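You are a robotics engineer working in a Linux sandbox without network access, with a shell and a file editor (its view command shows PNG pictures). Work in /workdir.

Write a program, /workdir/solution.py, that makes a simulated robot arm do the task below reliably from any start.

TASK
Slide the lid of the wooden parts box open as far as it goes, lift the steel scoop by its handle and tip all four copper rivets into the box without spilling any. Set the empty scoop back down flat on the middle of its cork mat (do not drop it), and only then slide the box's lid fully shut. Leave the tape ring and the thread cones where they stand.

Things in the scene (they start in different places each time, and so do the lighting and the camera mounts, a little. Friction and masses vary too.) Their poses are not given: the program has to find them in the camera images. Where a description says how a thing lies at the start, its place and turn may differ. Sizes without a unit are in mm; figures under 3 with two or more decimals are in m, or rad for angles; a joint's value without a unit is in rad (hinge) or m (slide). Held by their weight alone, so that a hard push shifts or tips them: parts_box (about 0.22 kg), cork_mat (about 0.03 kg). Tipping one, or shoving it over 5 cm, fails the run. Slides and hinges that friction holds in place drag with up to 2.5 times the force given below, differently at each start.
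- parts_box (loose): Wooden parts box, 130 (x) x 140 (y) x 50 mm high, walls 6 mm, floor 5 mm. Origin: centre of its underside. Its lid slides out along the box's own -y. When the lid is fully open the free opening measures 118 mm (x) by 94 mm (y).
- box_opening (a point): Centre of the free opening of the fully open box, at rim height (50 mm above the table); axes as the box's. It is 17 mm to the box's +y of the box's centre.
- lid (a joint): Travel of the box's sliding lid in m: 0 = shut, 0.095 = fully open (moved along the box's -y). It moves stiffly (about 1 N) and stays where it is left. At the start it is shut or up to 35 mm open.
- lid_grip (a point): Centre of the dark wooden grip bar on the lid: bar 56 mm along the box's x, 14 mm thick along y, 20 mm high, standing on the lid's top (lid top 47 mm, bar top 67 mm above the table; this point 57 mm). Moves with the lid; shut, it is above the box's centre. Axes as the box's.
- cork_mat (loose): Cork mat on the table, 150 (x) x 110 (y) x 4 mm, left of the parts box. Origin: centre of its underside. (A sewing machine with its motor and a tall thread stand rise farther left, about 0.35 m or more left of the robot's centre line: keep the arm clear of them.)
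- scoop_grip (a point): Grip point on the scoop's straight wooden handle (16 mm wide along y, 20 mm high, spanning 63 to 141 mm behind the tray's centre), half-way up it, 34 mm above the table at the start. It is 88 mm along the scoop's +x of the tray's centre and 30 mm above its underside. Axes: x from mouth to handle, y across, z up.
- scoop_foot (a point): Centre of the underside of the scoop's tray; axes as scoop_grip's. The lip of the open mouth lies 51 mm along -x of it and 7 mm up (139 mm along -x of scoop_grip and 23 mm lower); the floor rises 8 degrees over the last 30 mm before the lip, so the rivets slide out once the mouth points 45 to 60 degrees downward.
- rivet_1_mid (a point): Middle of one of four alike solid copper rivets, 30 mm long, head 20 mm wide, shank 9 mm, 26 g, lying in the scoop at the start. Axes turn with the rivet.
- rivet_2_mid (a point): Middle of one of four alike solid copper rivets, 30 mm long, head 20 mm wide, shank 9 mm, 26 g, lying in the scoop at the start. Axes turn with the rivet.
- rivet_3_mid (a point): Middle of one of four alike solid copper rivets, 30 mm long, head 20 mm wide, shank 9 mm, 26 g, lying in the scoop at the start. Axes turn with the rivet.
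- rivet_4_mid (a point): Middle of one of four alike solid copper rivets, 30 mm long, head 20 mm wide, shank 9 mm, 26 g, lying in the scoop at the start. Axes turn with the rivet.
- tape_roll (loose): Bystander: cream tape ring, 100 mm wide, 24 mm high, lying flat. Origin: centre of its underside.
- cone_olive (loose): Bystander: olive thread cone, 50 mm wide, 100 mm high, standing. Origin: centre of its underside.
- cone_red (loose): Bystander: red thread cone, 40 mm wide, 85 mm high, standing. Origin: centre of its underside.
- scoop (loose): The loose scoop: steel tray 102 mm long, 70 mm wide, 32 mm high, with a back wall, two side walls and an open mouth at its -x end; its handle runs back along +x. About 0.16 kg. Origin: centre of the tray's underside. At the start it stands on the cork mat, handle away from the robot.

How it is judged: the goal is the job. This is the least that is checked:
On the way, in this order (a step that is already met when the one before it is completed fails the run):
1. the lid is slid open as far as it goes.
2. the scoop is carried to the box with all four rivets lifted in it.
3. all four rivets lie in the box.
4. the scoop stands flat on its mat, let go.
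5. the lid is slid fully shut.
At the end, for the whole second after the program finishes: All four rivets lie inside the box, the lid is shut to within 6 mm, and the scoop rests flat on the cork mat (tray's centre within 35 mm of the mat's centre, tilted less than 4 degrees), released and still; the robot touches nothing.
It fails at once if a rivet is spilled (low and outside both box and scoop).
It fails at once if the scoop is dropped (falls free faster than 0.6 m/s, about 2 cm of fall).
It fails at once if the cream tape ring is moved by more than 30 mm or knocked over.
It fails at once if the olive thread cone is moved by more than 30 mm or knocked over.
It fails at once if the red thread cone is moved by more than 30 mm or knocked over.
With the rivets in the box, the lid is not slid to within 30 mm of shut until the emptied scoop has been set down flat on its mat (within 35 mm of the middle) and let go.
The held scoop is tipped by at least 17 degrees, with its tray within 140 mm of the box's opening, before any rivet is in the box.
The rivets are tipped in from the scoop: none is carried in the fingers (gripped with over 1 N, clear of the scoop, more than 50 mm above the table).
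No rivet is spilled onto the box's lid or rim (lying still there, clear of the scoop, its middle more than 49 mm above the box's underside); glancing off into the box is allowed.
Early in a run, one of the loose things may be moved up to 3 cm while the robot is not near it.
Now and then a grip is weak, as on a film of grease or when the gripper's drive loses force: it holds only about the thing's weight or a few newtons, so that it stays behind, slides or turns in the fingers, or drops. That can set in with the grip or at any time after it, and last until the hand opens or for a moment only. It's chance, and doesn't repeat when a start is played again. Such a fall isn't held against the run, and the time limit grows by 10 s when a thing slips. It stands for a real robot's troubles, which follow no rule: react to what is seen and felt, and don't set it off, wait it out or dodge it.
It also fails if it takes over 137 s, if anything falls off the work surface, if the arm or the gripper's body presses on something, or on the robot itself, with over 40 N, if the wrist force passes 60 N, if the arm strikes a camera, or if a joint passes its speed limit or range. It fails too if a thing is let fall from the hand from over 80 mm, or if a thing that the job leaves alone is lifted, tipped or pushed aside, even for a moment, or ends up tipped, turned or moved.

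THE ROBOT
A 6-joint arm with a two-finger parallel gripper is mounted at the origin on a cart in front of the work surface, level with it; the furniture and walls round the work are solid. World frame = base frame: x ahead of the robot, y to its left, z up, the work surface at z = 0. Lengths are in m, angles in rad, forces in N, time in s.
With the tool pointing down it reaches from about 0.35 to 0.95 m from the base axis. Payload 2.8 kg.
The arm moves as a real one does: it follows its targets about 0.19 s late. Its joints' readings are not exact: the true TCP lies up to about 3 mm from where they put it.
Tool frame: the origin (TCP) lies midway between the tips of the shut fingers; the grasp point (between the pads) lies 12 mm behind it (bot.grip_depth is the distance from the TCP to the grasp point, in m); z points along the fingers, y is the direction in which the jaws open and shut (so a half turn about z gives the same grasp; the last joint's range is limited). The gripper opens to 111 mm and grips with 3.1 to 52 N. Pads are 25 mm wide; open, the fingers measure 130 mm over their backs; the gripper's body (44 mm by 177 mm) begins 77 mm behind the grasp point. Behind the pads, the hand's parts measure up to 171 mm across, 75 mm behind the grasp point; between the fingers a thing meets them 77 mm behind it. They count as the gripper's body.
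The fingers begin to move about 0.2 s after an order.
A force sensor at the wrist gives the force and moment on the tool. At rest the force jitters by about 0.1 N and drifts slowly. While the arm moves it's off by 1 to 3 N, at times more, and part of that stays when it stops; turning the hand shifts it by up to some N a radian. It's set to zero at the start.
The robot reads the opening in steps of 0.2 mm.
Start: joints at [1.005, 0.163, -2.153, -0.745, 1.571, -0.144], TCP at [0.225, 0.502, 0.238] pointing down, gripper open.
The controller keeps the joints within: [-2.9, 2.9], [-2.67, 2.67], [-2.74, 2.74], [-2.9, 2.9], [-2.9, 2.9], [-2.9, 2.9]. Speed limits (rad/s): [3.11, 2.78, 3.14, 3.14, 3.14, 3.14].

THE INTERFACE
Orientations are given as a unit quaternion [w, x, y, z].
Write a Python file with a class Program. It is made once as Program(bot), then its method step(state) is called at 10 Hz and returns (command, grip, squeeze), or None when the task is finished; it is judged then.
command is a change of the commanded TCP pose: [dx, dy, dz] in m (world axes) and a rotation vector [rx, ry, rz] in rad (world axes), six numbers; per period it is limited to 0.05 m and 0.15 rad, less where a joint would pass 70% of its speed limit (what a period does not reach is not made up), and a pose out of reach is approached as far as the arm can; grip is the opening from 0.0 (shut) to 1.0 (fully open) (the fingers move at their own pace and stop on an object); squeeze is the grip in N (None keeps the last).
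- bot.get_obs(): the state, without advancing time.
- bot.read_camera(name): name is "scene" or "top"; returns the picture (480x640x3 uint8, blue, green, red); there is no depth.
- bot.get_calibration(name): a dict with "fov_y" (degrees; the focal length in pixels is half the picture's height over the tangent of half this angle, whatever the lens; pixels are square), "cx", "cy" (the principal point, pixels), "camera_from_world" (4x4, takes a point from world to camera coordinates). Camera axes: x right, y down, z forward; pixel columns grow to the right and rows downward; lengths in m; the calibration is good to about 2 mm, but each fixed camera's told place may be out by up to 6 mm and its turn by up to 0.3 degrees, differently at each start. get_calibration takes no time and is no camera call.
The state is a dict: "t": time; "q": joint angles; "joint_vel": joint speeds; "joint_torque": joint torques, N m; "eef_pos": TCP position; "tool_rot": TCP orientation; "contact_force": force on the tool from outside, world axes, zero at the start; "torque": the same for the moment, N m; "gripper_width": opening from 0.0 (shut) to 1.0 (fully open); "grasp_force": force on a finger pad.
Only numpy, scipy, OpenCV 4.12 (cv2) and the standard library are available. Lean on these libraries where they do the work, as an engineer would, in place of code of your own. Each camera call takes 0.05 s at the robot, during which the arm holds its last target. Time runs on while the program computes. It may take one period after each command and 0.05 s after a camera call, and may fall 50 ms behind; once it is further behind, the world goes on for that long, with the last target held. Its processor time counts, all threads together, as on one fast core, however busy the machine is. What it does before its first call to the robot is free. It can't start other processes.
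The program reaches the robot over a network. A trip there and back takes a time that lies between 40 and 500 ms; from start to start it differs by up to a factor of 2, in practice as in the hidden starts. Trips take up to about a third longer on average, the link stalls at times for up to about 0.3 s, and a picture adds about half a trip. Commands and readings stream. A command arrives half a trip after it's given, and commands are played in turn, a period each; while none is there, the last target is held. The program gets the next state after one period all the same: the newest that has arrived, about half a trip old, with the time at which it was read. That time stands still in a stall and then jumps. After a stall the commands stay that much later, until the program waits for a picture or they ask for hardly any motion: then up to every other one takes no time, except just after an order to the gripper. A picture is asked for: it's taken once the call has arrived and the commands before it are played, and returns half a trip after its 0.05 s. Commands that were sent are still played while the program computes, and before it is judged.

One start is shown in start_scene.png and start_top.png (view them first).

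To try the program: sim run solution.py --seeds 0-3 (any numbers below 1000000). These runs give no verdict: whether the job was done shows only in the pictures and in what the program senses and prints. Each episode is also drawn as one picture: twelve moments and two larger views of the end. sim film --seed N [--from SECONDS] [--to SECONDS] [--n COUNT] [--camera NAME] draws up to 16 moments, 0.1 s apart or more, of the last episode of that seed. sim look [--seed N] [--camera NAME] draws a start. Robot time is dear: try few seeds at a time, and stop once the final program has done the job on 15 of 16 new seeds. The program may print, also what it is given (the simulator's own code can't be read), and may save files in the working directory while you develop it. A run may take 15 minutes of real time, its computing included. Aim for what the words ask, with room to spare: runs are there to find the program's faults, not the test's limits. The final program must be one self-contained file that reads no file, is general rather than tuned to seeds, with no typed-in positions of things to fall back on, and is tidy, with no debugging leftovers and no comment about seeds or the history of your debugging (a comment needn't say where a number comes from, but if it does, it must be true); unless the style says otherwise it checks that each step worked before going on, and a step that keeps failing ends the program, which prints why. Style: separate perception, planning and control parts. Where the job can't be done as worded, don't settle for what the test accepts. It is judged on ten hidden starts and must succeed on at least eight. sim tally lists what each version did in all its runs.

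View /workdir/start_scene.png

View /workdir/start_top.png

```bash
cd /workdir; ls -la; sim --help; nproc; python3 -V
```

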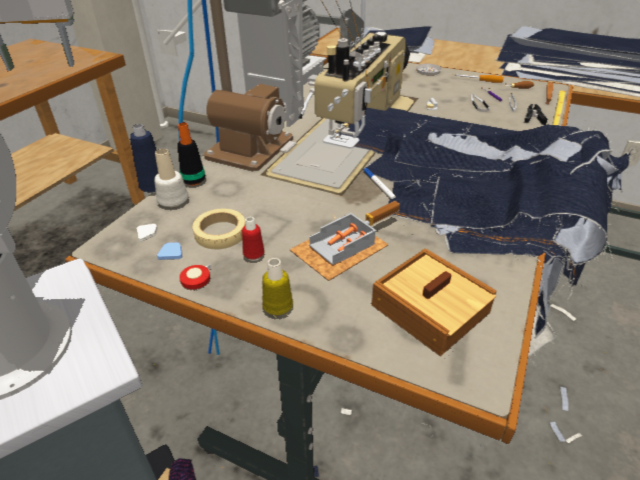

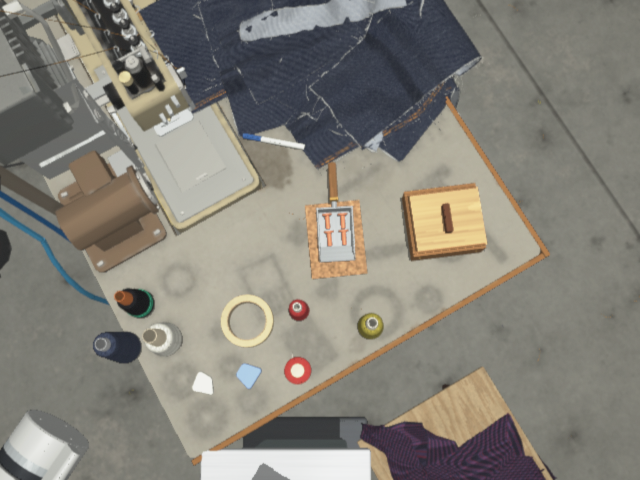

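```text
total 788
drwxr-xr-x  3 agent agent   4096 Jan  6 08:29 .
drwxr-xr-x 23 root  root    4096 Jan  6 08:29 ..
drwxr-xr-x  2 agent agent   4096 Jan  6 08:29 pics
-rw-r--r--  1 agent agent 403570 Jan  1  1970 start_scene.png
-rw-r--r--  1 agent agent 389074 Jan  1  1970 start_top.png
usage: sim [-h] {run,look,film,tally} ...

positional arguments:
  {run,look,film,tally}

options:
  -h, --help            show this help message and exit
4
Python 3.13.15
```

```bash
cd /workdir; sim run --help; sim look --help; sim film --help; sim tally --help; for s in 1 2 3 4 5 6 7 8; do sim look --seed $s --camera top; done; ls pics
```

```text
usage: sim run [-h] [--seeds SEEDS] [--film] program

positional arguments:
  program

options:
  -h, --help     show this help message and exit
  --seeds SEEDS
  --film
usage: sim look [-h] [--seed SEED] [--camera CAMERA]

options:
  -h, --help       show this help message and exit
  --seed SEED
  --camera CAMERA
usage: sim film [-h] [--seed SEED] [--from START] [--to STOP] [--n N]
                [--camera CAMERA]

options:
  -h, --help       show this help message and exit
  --seed SEED
  --from START
  --to STOP
  --n N
  --camera CAMERA
usage: sim tally [-h] [program]

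positional arguments:
  program

options:
  -h, --help  show this help message and exit
picture: /workdir/pics/look_1.png
picture: /workdir/pics/look_2.png
picture: /workdir/pics/look_3.png
picture: /workdir/pics/look_4.png
picture: /workdir/pics/look_5.png
picture: /workdir/pics/look_6.png
picture: /workdir/pics/look_7.png
picture: /workdir/pics/look_8.png
look_1.png
look_2.png
look_3.png
look_4.png
look_5.png
look_6.png
look_7.png
look_8.png
```

```bash
cd /workdir; python3 -c "
import cv2,numpy as np
ims=[cv2.imread(f'pics/look_{i}.png') for i in range(1,9)]
print(ims[0].shape)
ims=[i[60:460,180:620] for i in ims]
cv2.imwrite('m.png',np.vstack([np.hstack(ims[:4]),np.hstack(ims[4:])]))
"
```

View /workdir/m.png

```text
(480, 640, 3)
```

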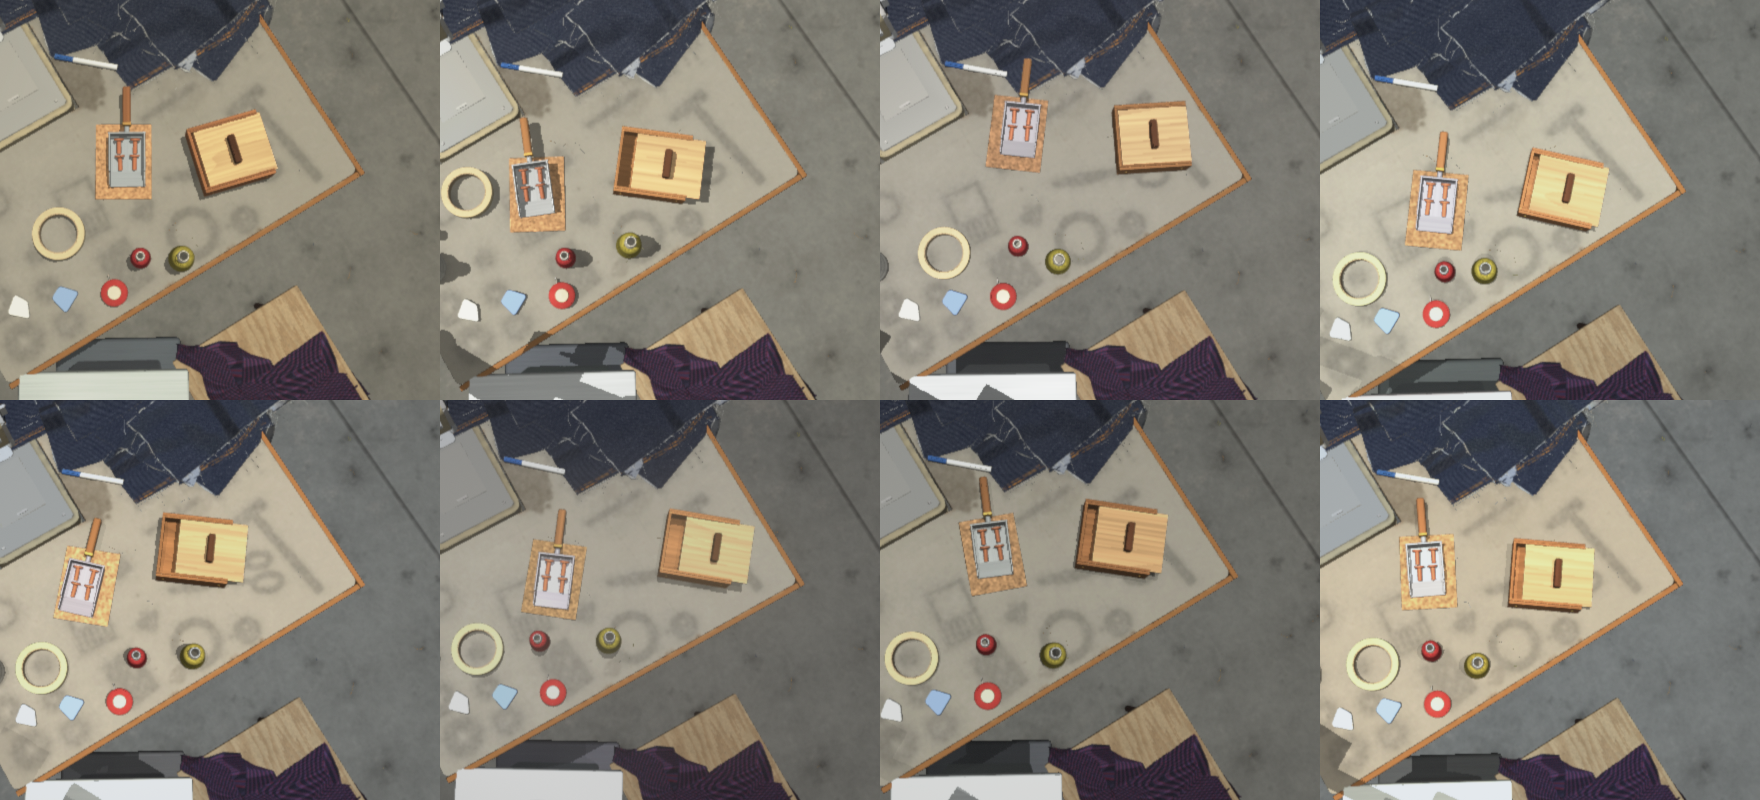

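```bash
cd /workdir; mkdir -p data; cat > probe.py <<'E'
import numpy as np, cv2, pickle, time, glob
class Program:
    def __init__(s,bot):
        s.bot=bot; s.n=0
    def step(s,st):
        b=s.bot
        d={}
        for c in ('top','scene'):
            t=b.get_obs()['t']
            d[c]=b.read_camera(c); d[c+'_cal']=b.get_calibration(c)
            print(c,t,b.get_obs()['t'])
        d['st']=st
        k=len(glob.glob('/workdir/data/p*.pkl'))
        pickle.dump(d,open(f'/workdir/data/p{time.time():.3f}.pkl','wb'))
        print(d['top_cal'],d['scene_cal'],st,b.grip_depth, [a for a in dir(b) if a[0]!='_'])
        return None
E
time sim run probe.py --seeds 0-1; ls data
```

```text
seed 0: ran (2.19 s)
  peaks (forces smoothed over 0.04 s; joint_speed as a share of its limit): {'wrist_N': 0.01, 'joint_speed': 0.0}
  printed:
    top 0.0 0.2667
    scene 0.2667 0.7167
    {'fov_y': 37.84378553532713, 'cx': 330.36914763712184, 'cy': 243.0917194199675, 'camera_from_world': array([[ 0.00258748, -0.99999392,  0.00233977, -0.07254946],
           [-0.98304744, -0.00297258, -0.18332729,  0.5277909 ],
           [ 0.18333313, -0.00182575, -0.98304915,  1.28220871],
           [ 0.        ,  0.        ,  0.        ,  1.        ]])} {'fov_y': 52.693386853761154, 'cx': 317.9033509833799, 'cy': 236.37947475124471, 'camera_from_world': array([[ 0.81025928, -0.5854426 , -0.02714504, -0.46107846],
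           [-0.35795588, -0.4576782 , -0.81387853,  0.18490451],
           [ 0.46405547,  0.66916936, -0.58040063,  0.70874336],
           [ 0.        ,  0.        ,  0.        ,  1.        ]])} {'t': 0.0, 'q': array([ 1.00457132,  0.16306594, -2.15377543, -0.74448172,  1.57079836,
           -0.14447452]), 'joint_vel': array([ 0.00150503, -0.001042  , -0.00289298, -0.00089253, -0.00251474,
           -0.00027897]), 'joint_torque': array([ 3.10286631e-03, -2.28484724e+01,  1.66376790e+01, -4.36675420e+00,
            3.48077877e-03,  1.57599465e-03]), 'eef_pos': array([0.22495526, 0.50142122, 0.23786774]), 'tool_rot': array([ 3.24963428e-04,  8.39451405e-01,  5.43434198e-01, -7.10910858e-04]), 'contact_force': array([0., 0., 0.]), 'torque': array([-8.48443154e-05, -1.19378662e-03,  7.22133944e-04]), 'grasp_force': 0.0, 'gripper_width': 0.9998377793799567} 0.0115 ['PlanningError', 'get_calibration', 'get_obs', 'grip_depth', 'read_camera']
seed 1: ran (2.86 s)
  peaks (forces smoothed over 0.04 s; joint_speed as a share of its limit): {'wrist_N': 0.02, 'joint_speed': 0.0}
  printed:
    top 0.0 0.5
    scene 0.5 1.325
    {'fov_y': 37.84378553532713, 'cx': 330.36914763712184, 'cy': 243.0917194199675, 'camera_from_world': array([[-0.01907898, -0.99981132,  0.0036498 , -0.07883924],
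           [-0.98706905,  0.01825448, -0.15925281,  0.49697135],
           [ 0.15915613, -0.00664099, -0.98723109,  1.28995818],
           [ 0.        ,  0.        ,  0.        ,  1.        ]])} {'fov_y': 52.693386853761154, 'cx': 317.9033509833799, 'cy': 236.37947475124471, 'camera_from_world': array([[ 0.80962617, -0.58693993, -0.002642  , -0.47775079],
           [-0.3404861 , -0.46599123, -0.81665255,  0.19526112],
           [ 0.47809484,  0.66208284, -0.57712358,  0.68234914],
           [ 0.        ,  0.        ,  0.        ,  1.        ]])} {'t': 0.0, 'q': array([ 1.0046061 ,  0.16309781, -2.15382393, -0.74451634,  1.57080818,
           -0.14438253]), 'joint_vel': array([-0.00072379,  0.00052916, -0.00241761,  0.00031473,  0.00368736,
            0.00253329]), 'joint_torque': array([ 3.97833881e-03, -2.28537664e+01,  1.66396771e+01, -4.36615466e+00,
            7.94199176e-03,  3.72066283e-03]), 'eef_pos': array([0.22492696, 0.5014162 , 0.23783488]), 'tool_rot': array([ 3.30083190e-04,  8.39466937e-01,  5.43410172e-01, -7.33732830e-04]), 'contact_force': array([0., 0., 0.]), 'torque': array([0.01383667, 0.00922391, 0.00521381]), 'grasp_force': 0.0, 'gripper_width': 0.9998377793799567} 0.0115 ['PlanningError', 'get_calibration', 'get_obs', 'grip_depth', 'read_camera']
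2 run
p1799224388.328.pkl
p1799224388.505.pkl

real	0m8.677s
user	0m0.033s
sys	0m0.004s
```

```bash
cd /workdir; sim run probe.py --seeds 2-11 | grep -E "seed|top 0|scene 0"; python3 -c "
import cv2,numpy as np,pickle,glob
fs=sorted(glob.glob('data/p*.pkl'))
for i,f in enumerate(fs): 
    import os; os.rename(f,f'data/s{i:02d}.pkl')
d=pickle.load(open('data/s02.pkl','rb'))
a=cv2.resize(d['top'][150:320,220:480],None,fx=6,fy=6,interpolation=cv2.INTER_CUBIC)
b=cv2.resize(d['scene'][180:370,250:510],None,fx=6,fy=6,interpolation=cv2.INTER_CUBIC)
cv2.imwrite('m.png',a);cv2.imwrite('m2.png',b)
"
```

View /workdir/m.png

View /workdir/m2.png

```text
seed 2: ran (2.23 s)
    top 0.0 0.325
    scene 0.325 0.7833
seed 3: ran (2.6 s)
    top 0.0 0.4333
    scene 0.4333 1.0667
seed 4: ran (2.39 s)
    top 0.0 0.4083
    scene 0.4083 0.8917
seed 5: ran (2.44 s)
    top 0.0 0.5
    scene 0.5 0.9917
seed 6: ran (2.91 s)
    top 0.0 0.5083
    scene 0.5083 1.375
seed 7: ran (2.21 s)
    top 0.0 0.3167
    scene 0.3167 0.7833
seed 8: ran (2.66 s)
    top 0.0 0.5167
    scene 0.5167 1.1417
seed 9: ran (2.47 s)
    top 0.0 0.4083
    scene 0.4083 0.9667
seed 10: ran (2.57 s)
    top 0.0 0.4583
    scene 0.4583 1.075
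seed 11: ran (2.33 s)
    top 0.0 0.3833
    scene 0.3833 0.8833
```

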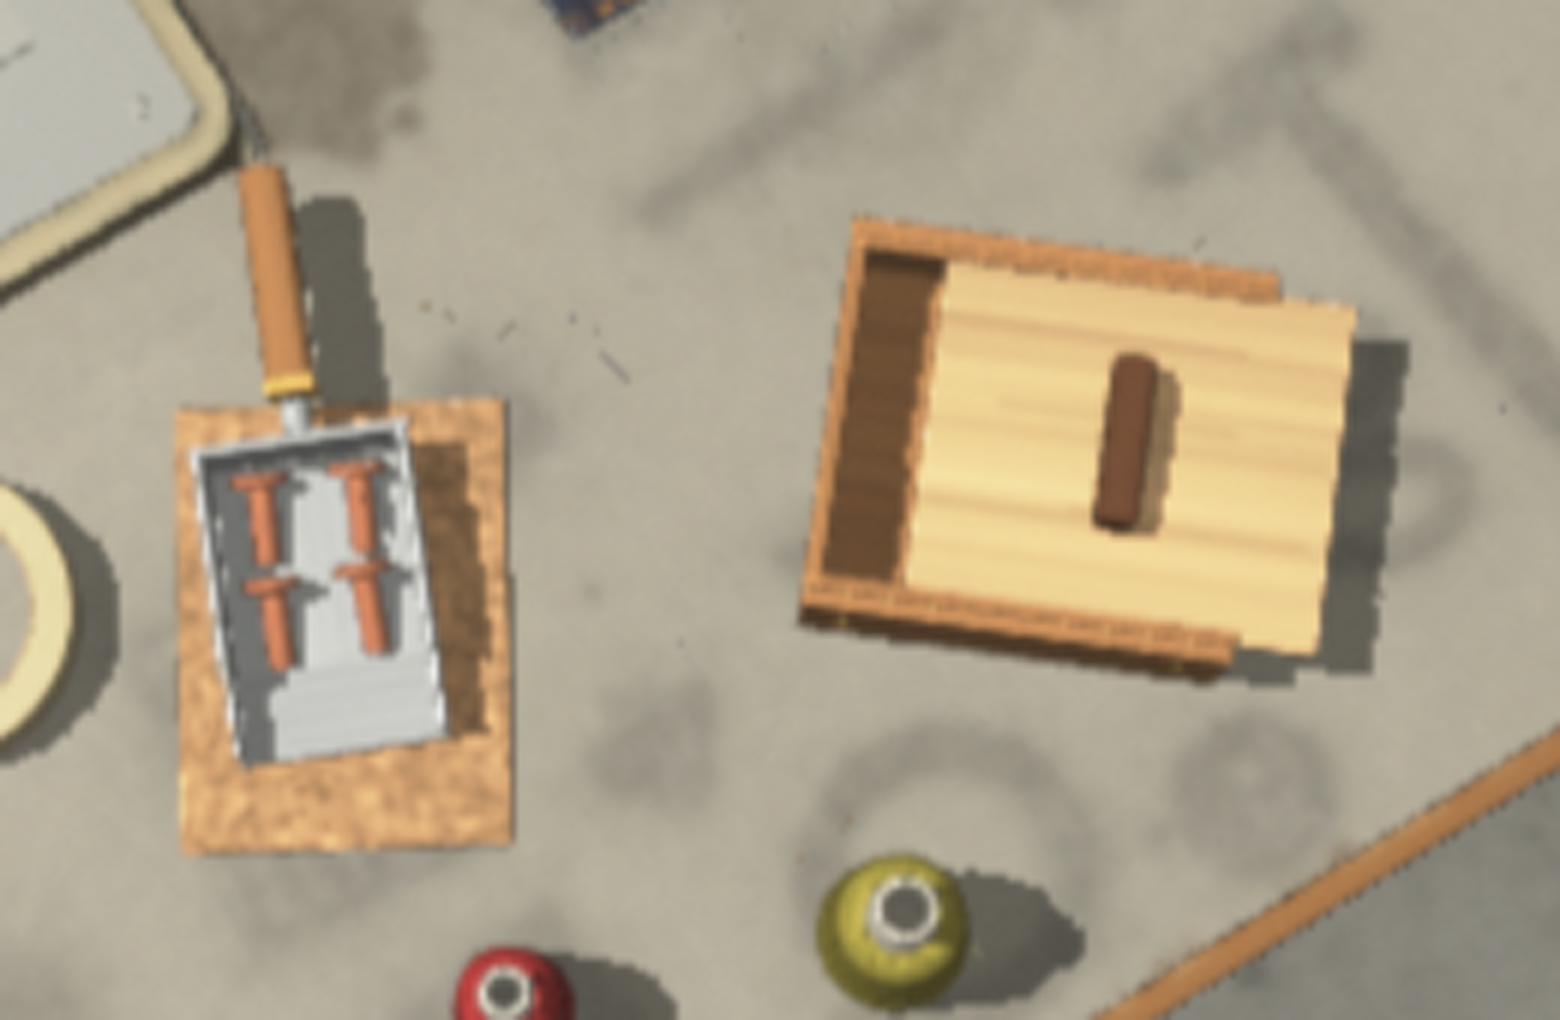

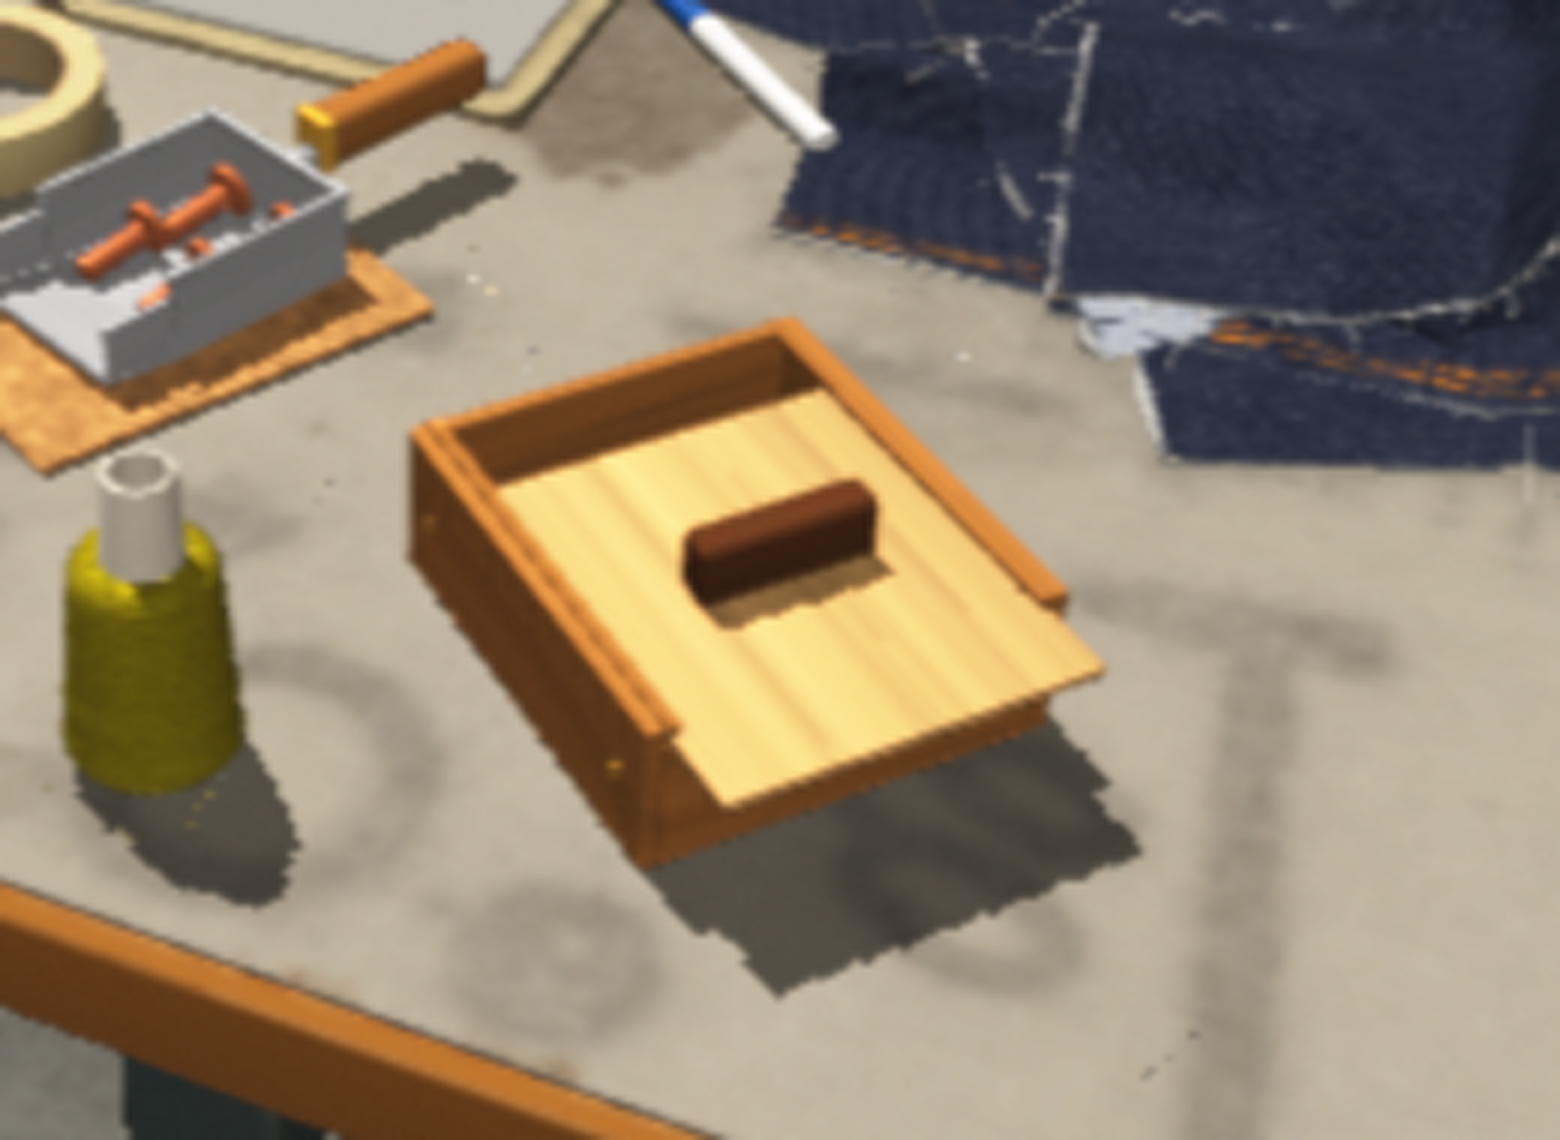

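```bash
cd /workdir; cat > v.py <<'E'
import cv2,numpy as np,pickle,glob
def rect(img,cal,z,x0=.40,x1=.82,y0=-.40,y1=.2,res=.001):
    f=240/np.tan(np.radians(cal['fov_y']/2));K=np.array([[f,0,cal['cx']],[0,f,cal['cy']],[0,0,1]])
    P=K@cal['camera_from_world'][:3]
    A=np.array([[0,-res,x1],[-res,0,y1],[0,0,z],[0,0,1]])
    return cv2.warpPerspective(img,P@A,(int((y1-y0)/res),int((x1-x0)/res)),flags=cv2.INTER_CUBIC|cv2.WARP_INVERSE_MAP)
if __name__=='__main__':
  rows=[]
  for i in (1,2,5,6):
    d=pickle.load(open(f'data/s{i:02d}.pkl','rb'))
    r=rect(d['top'],d['top_cal'],.03); l=np.log(r+8.)
    g=lambda a,lo,hi:cv2.cvtColor(np.clip((a-lo)/(hi-lo)*255,0,255).astype('u1'),8)
    rows.append(np.hstack([r,g(l[...,2]-l[...,0],-.1,1.1),g(l[...,2]-l[...,1],-.1,.6)]))
  cv2.imwrite('m.png',np.vstack(rows))
  rows=[]
  for i in range(12):
    d=pickle.load(open(f'data/s{i:02d}.pkl','rb'))
    rows.append(cv2.resize(d['scene'][170:390,220:540],None,fx=1.5,fy=1.5))
  cv2.imwrite('m2.png',np.vstack([np.hstack(rows[i:i+4]) for i in (0,4,8)]))
E
python3 v.py
```

View /workdir/m.png

View /workdir/m2.png

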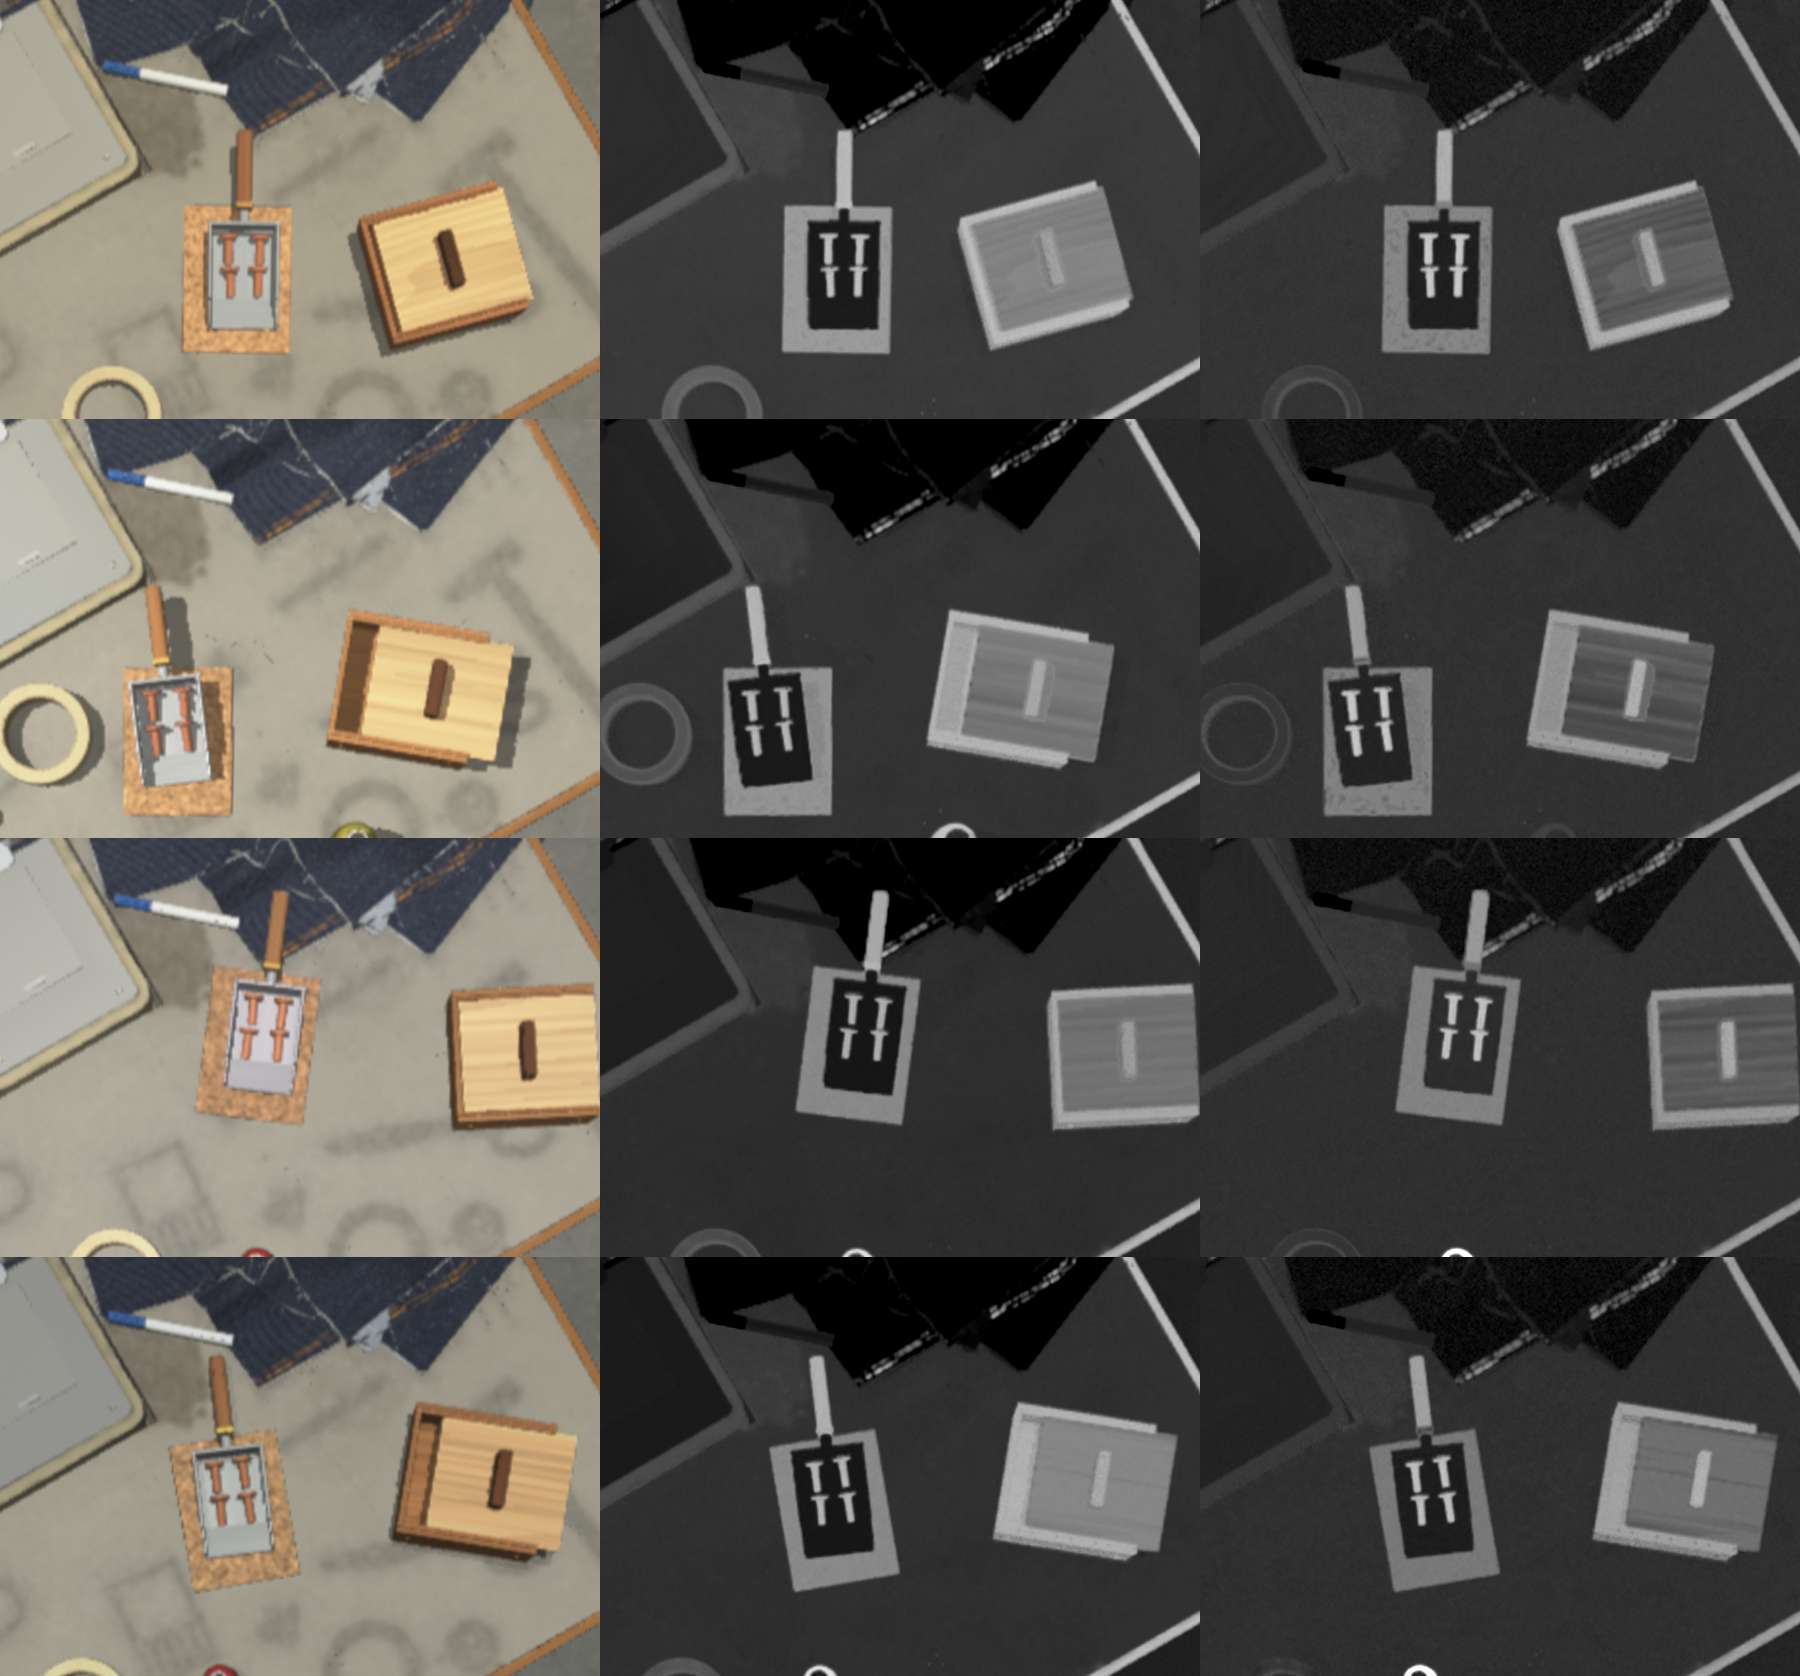

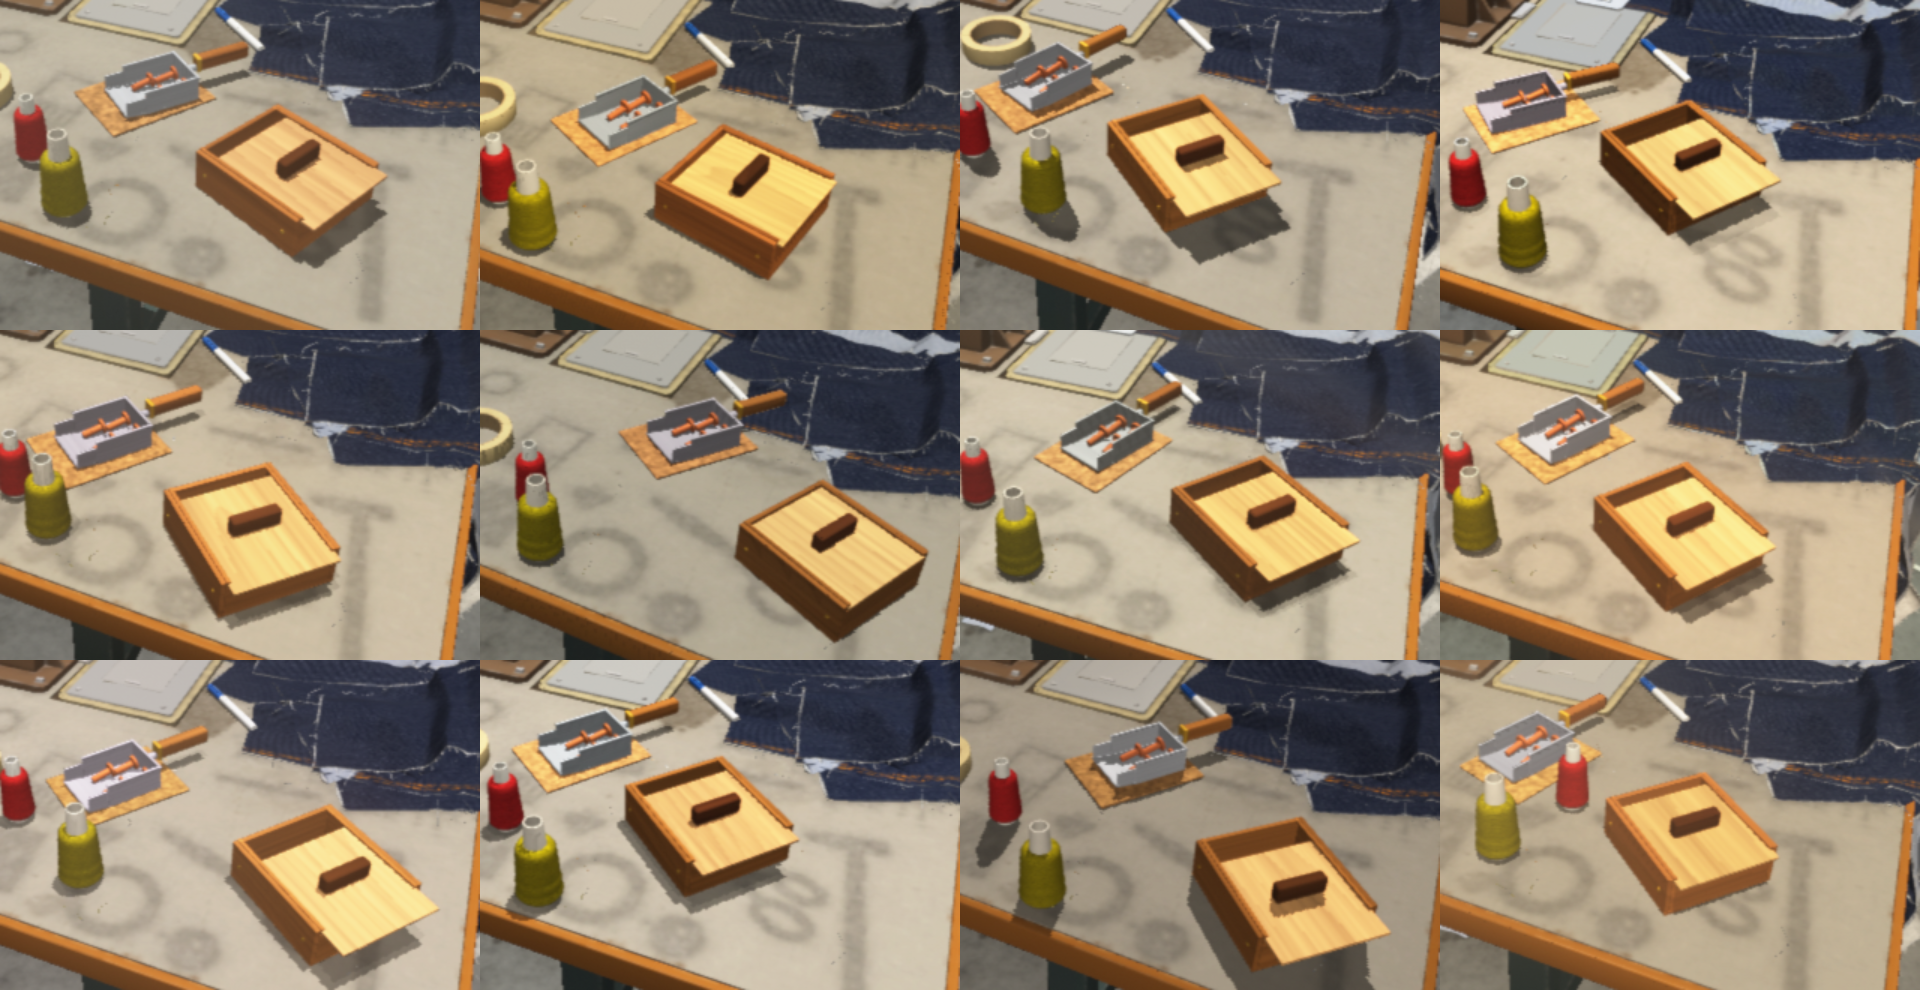

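```bash
cd /workdir; for s in $(seq 11 40); do sim look --seed $s --camera top >/dev/null; done; python3 -c "
import cv2,numpy as np
ims=[cv2.imread(f'pics/look_{i}.png')[110:380,210:530] for i in range(11,41)]
cv2.imwrite('m.png',np.vstack([np.hstack(ims[i:i+6]) for i in range(0,30,6)]))
"
```

View /workdir/m.png

```text
[ WARN:0@0.262] global loadsave.cpp:275 findDecoder imread_('pics/look_39.png'): can't open/read file: check file path/integrity
Traceback (most recent call last):
  File "<string>", line 3, in <module>
    ims=[cv2.imread(f'pics/look_{i}.png')[110:380,210:530] for i in range(11,41)]
         ~~~~~~~~~~~~~~~~~~~~~~~~~~~~~~~~^^^^^^^^^^^^^^^^^
TypeError: 'NoneType' object is not subscriptable
```

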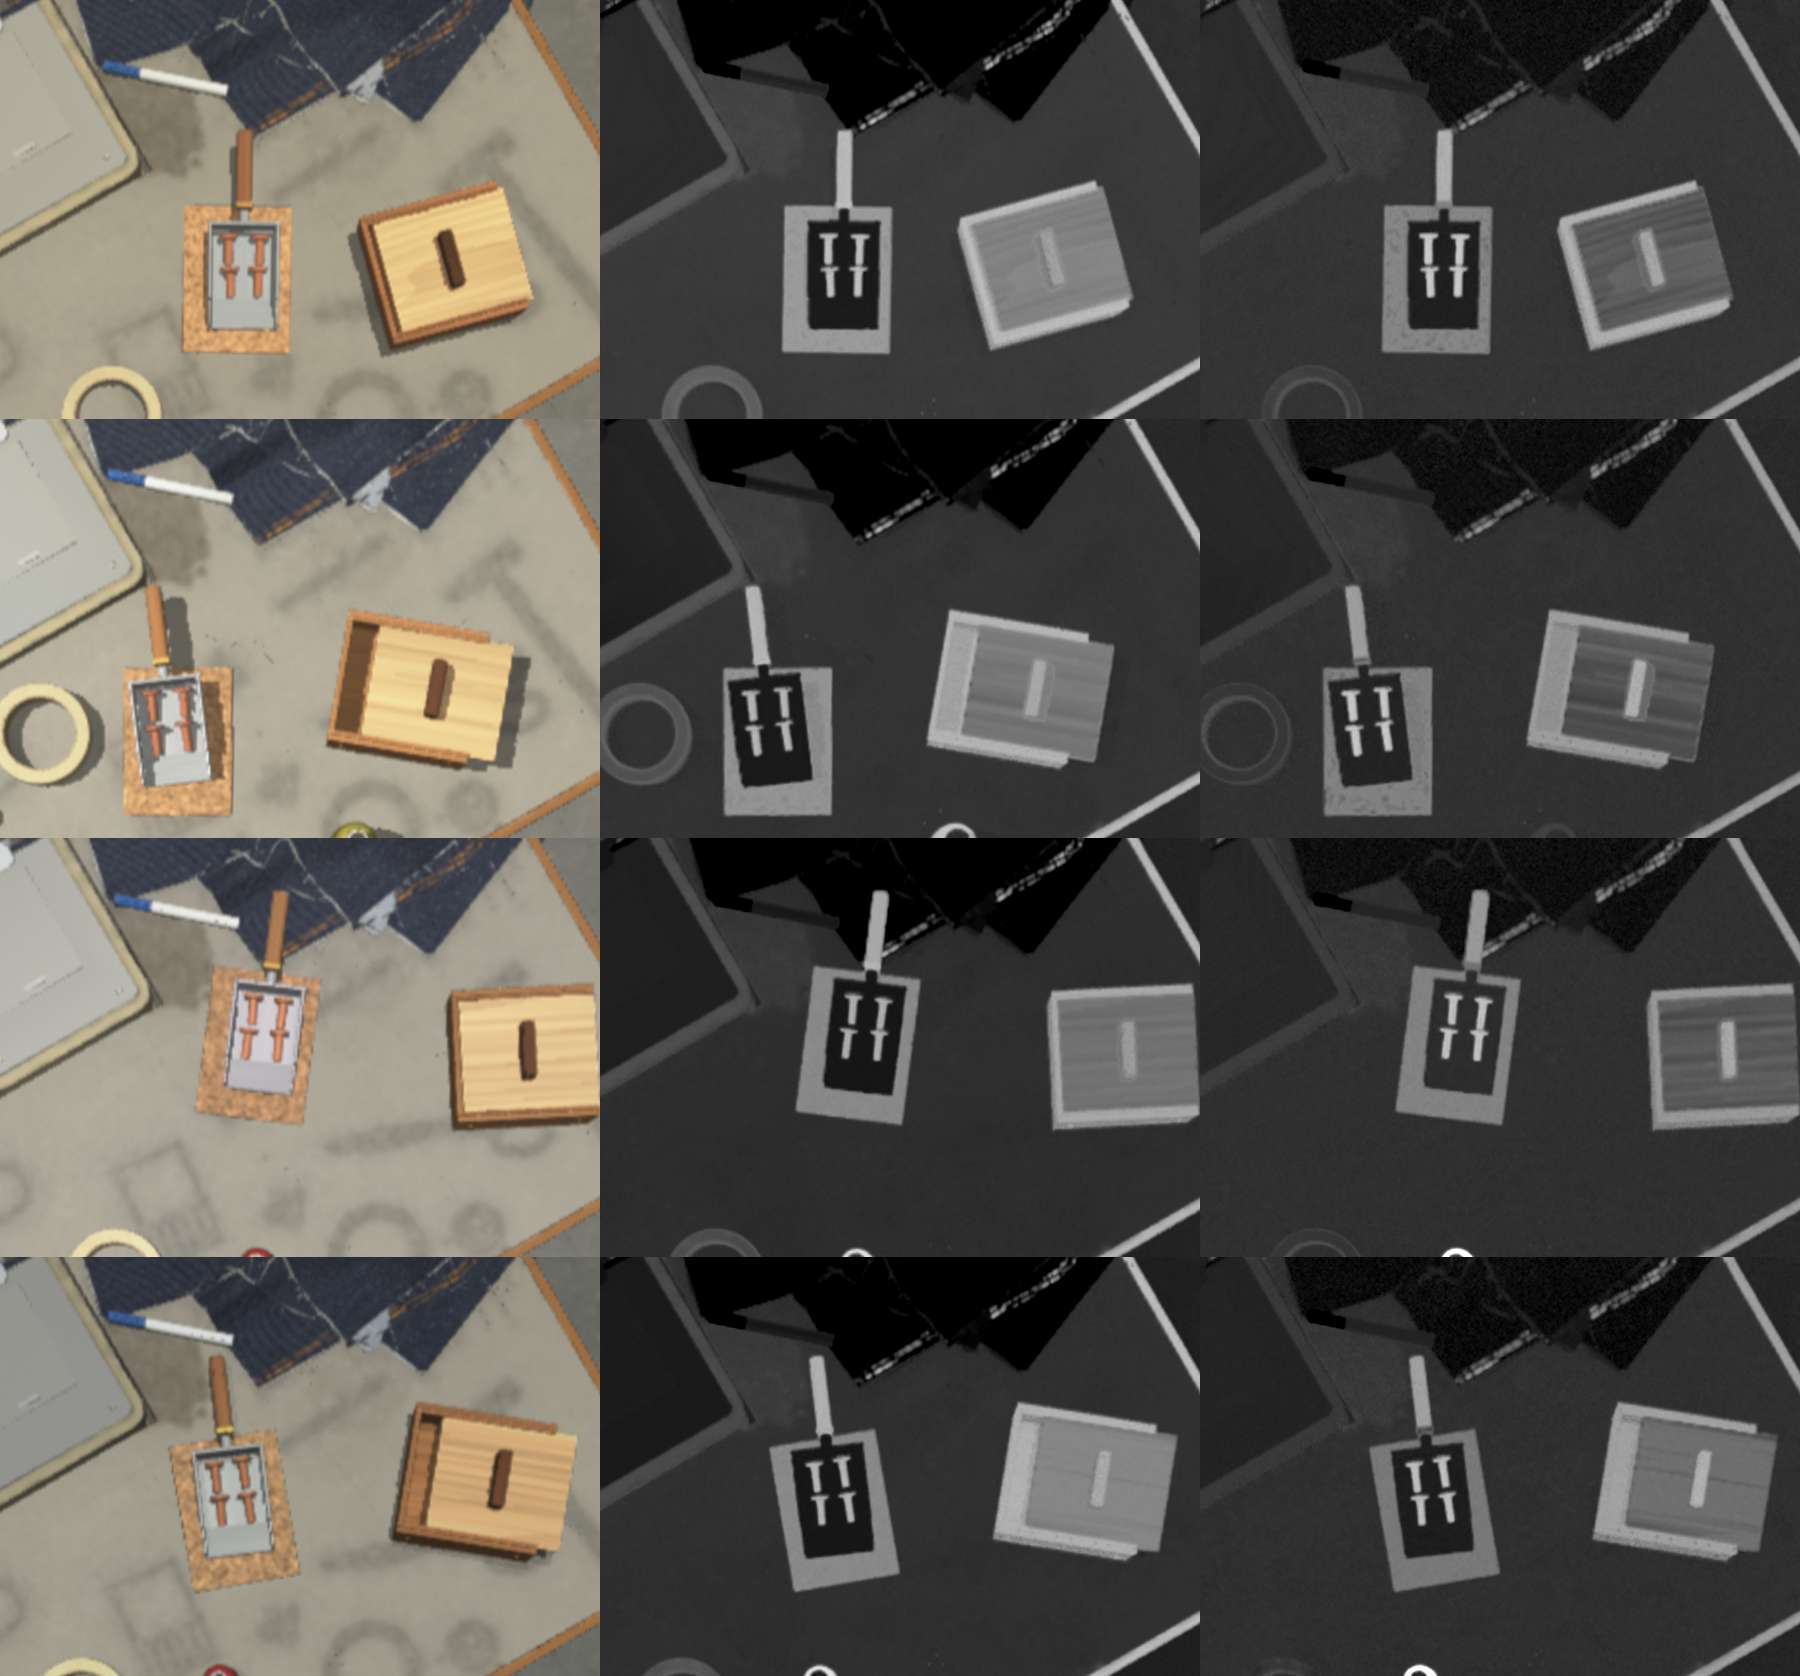

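```bash
cd /workdir; sim look --seed 39 --camera top; ls pics | wc -l; python3 -c "
import cv2,numpy as np
ims=[cv2.imread(f'pics/look_{i}.png')[110:380,210:530] for i in list(range(11,39))+[1,2]]
cv2.imwrite('m.png',np.vstack([np.hstack(ims[i:i+6]) for i in range(0,30,6)]))
"
```

View /workdir/m.png

```text
picture: /workdir/pics/look_39.png
39
```

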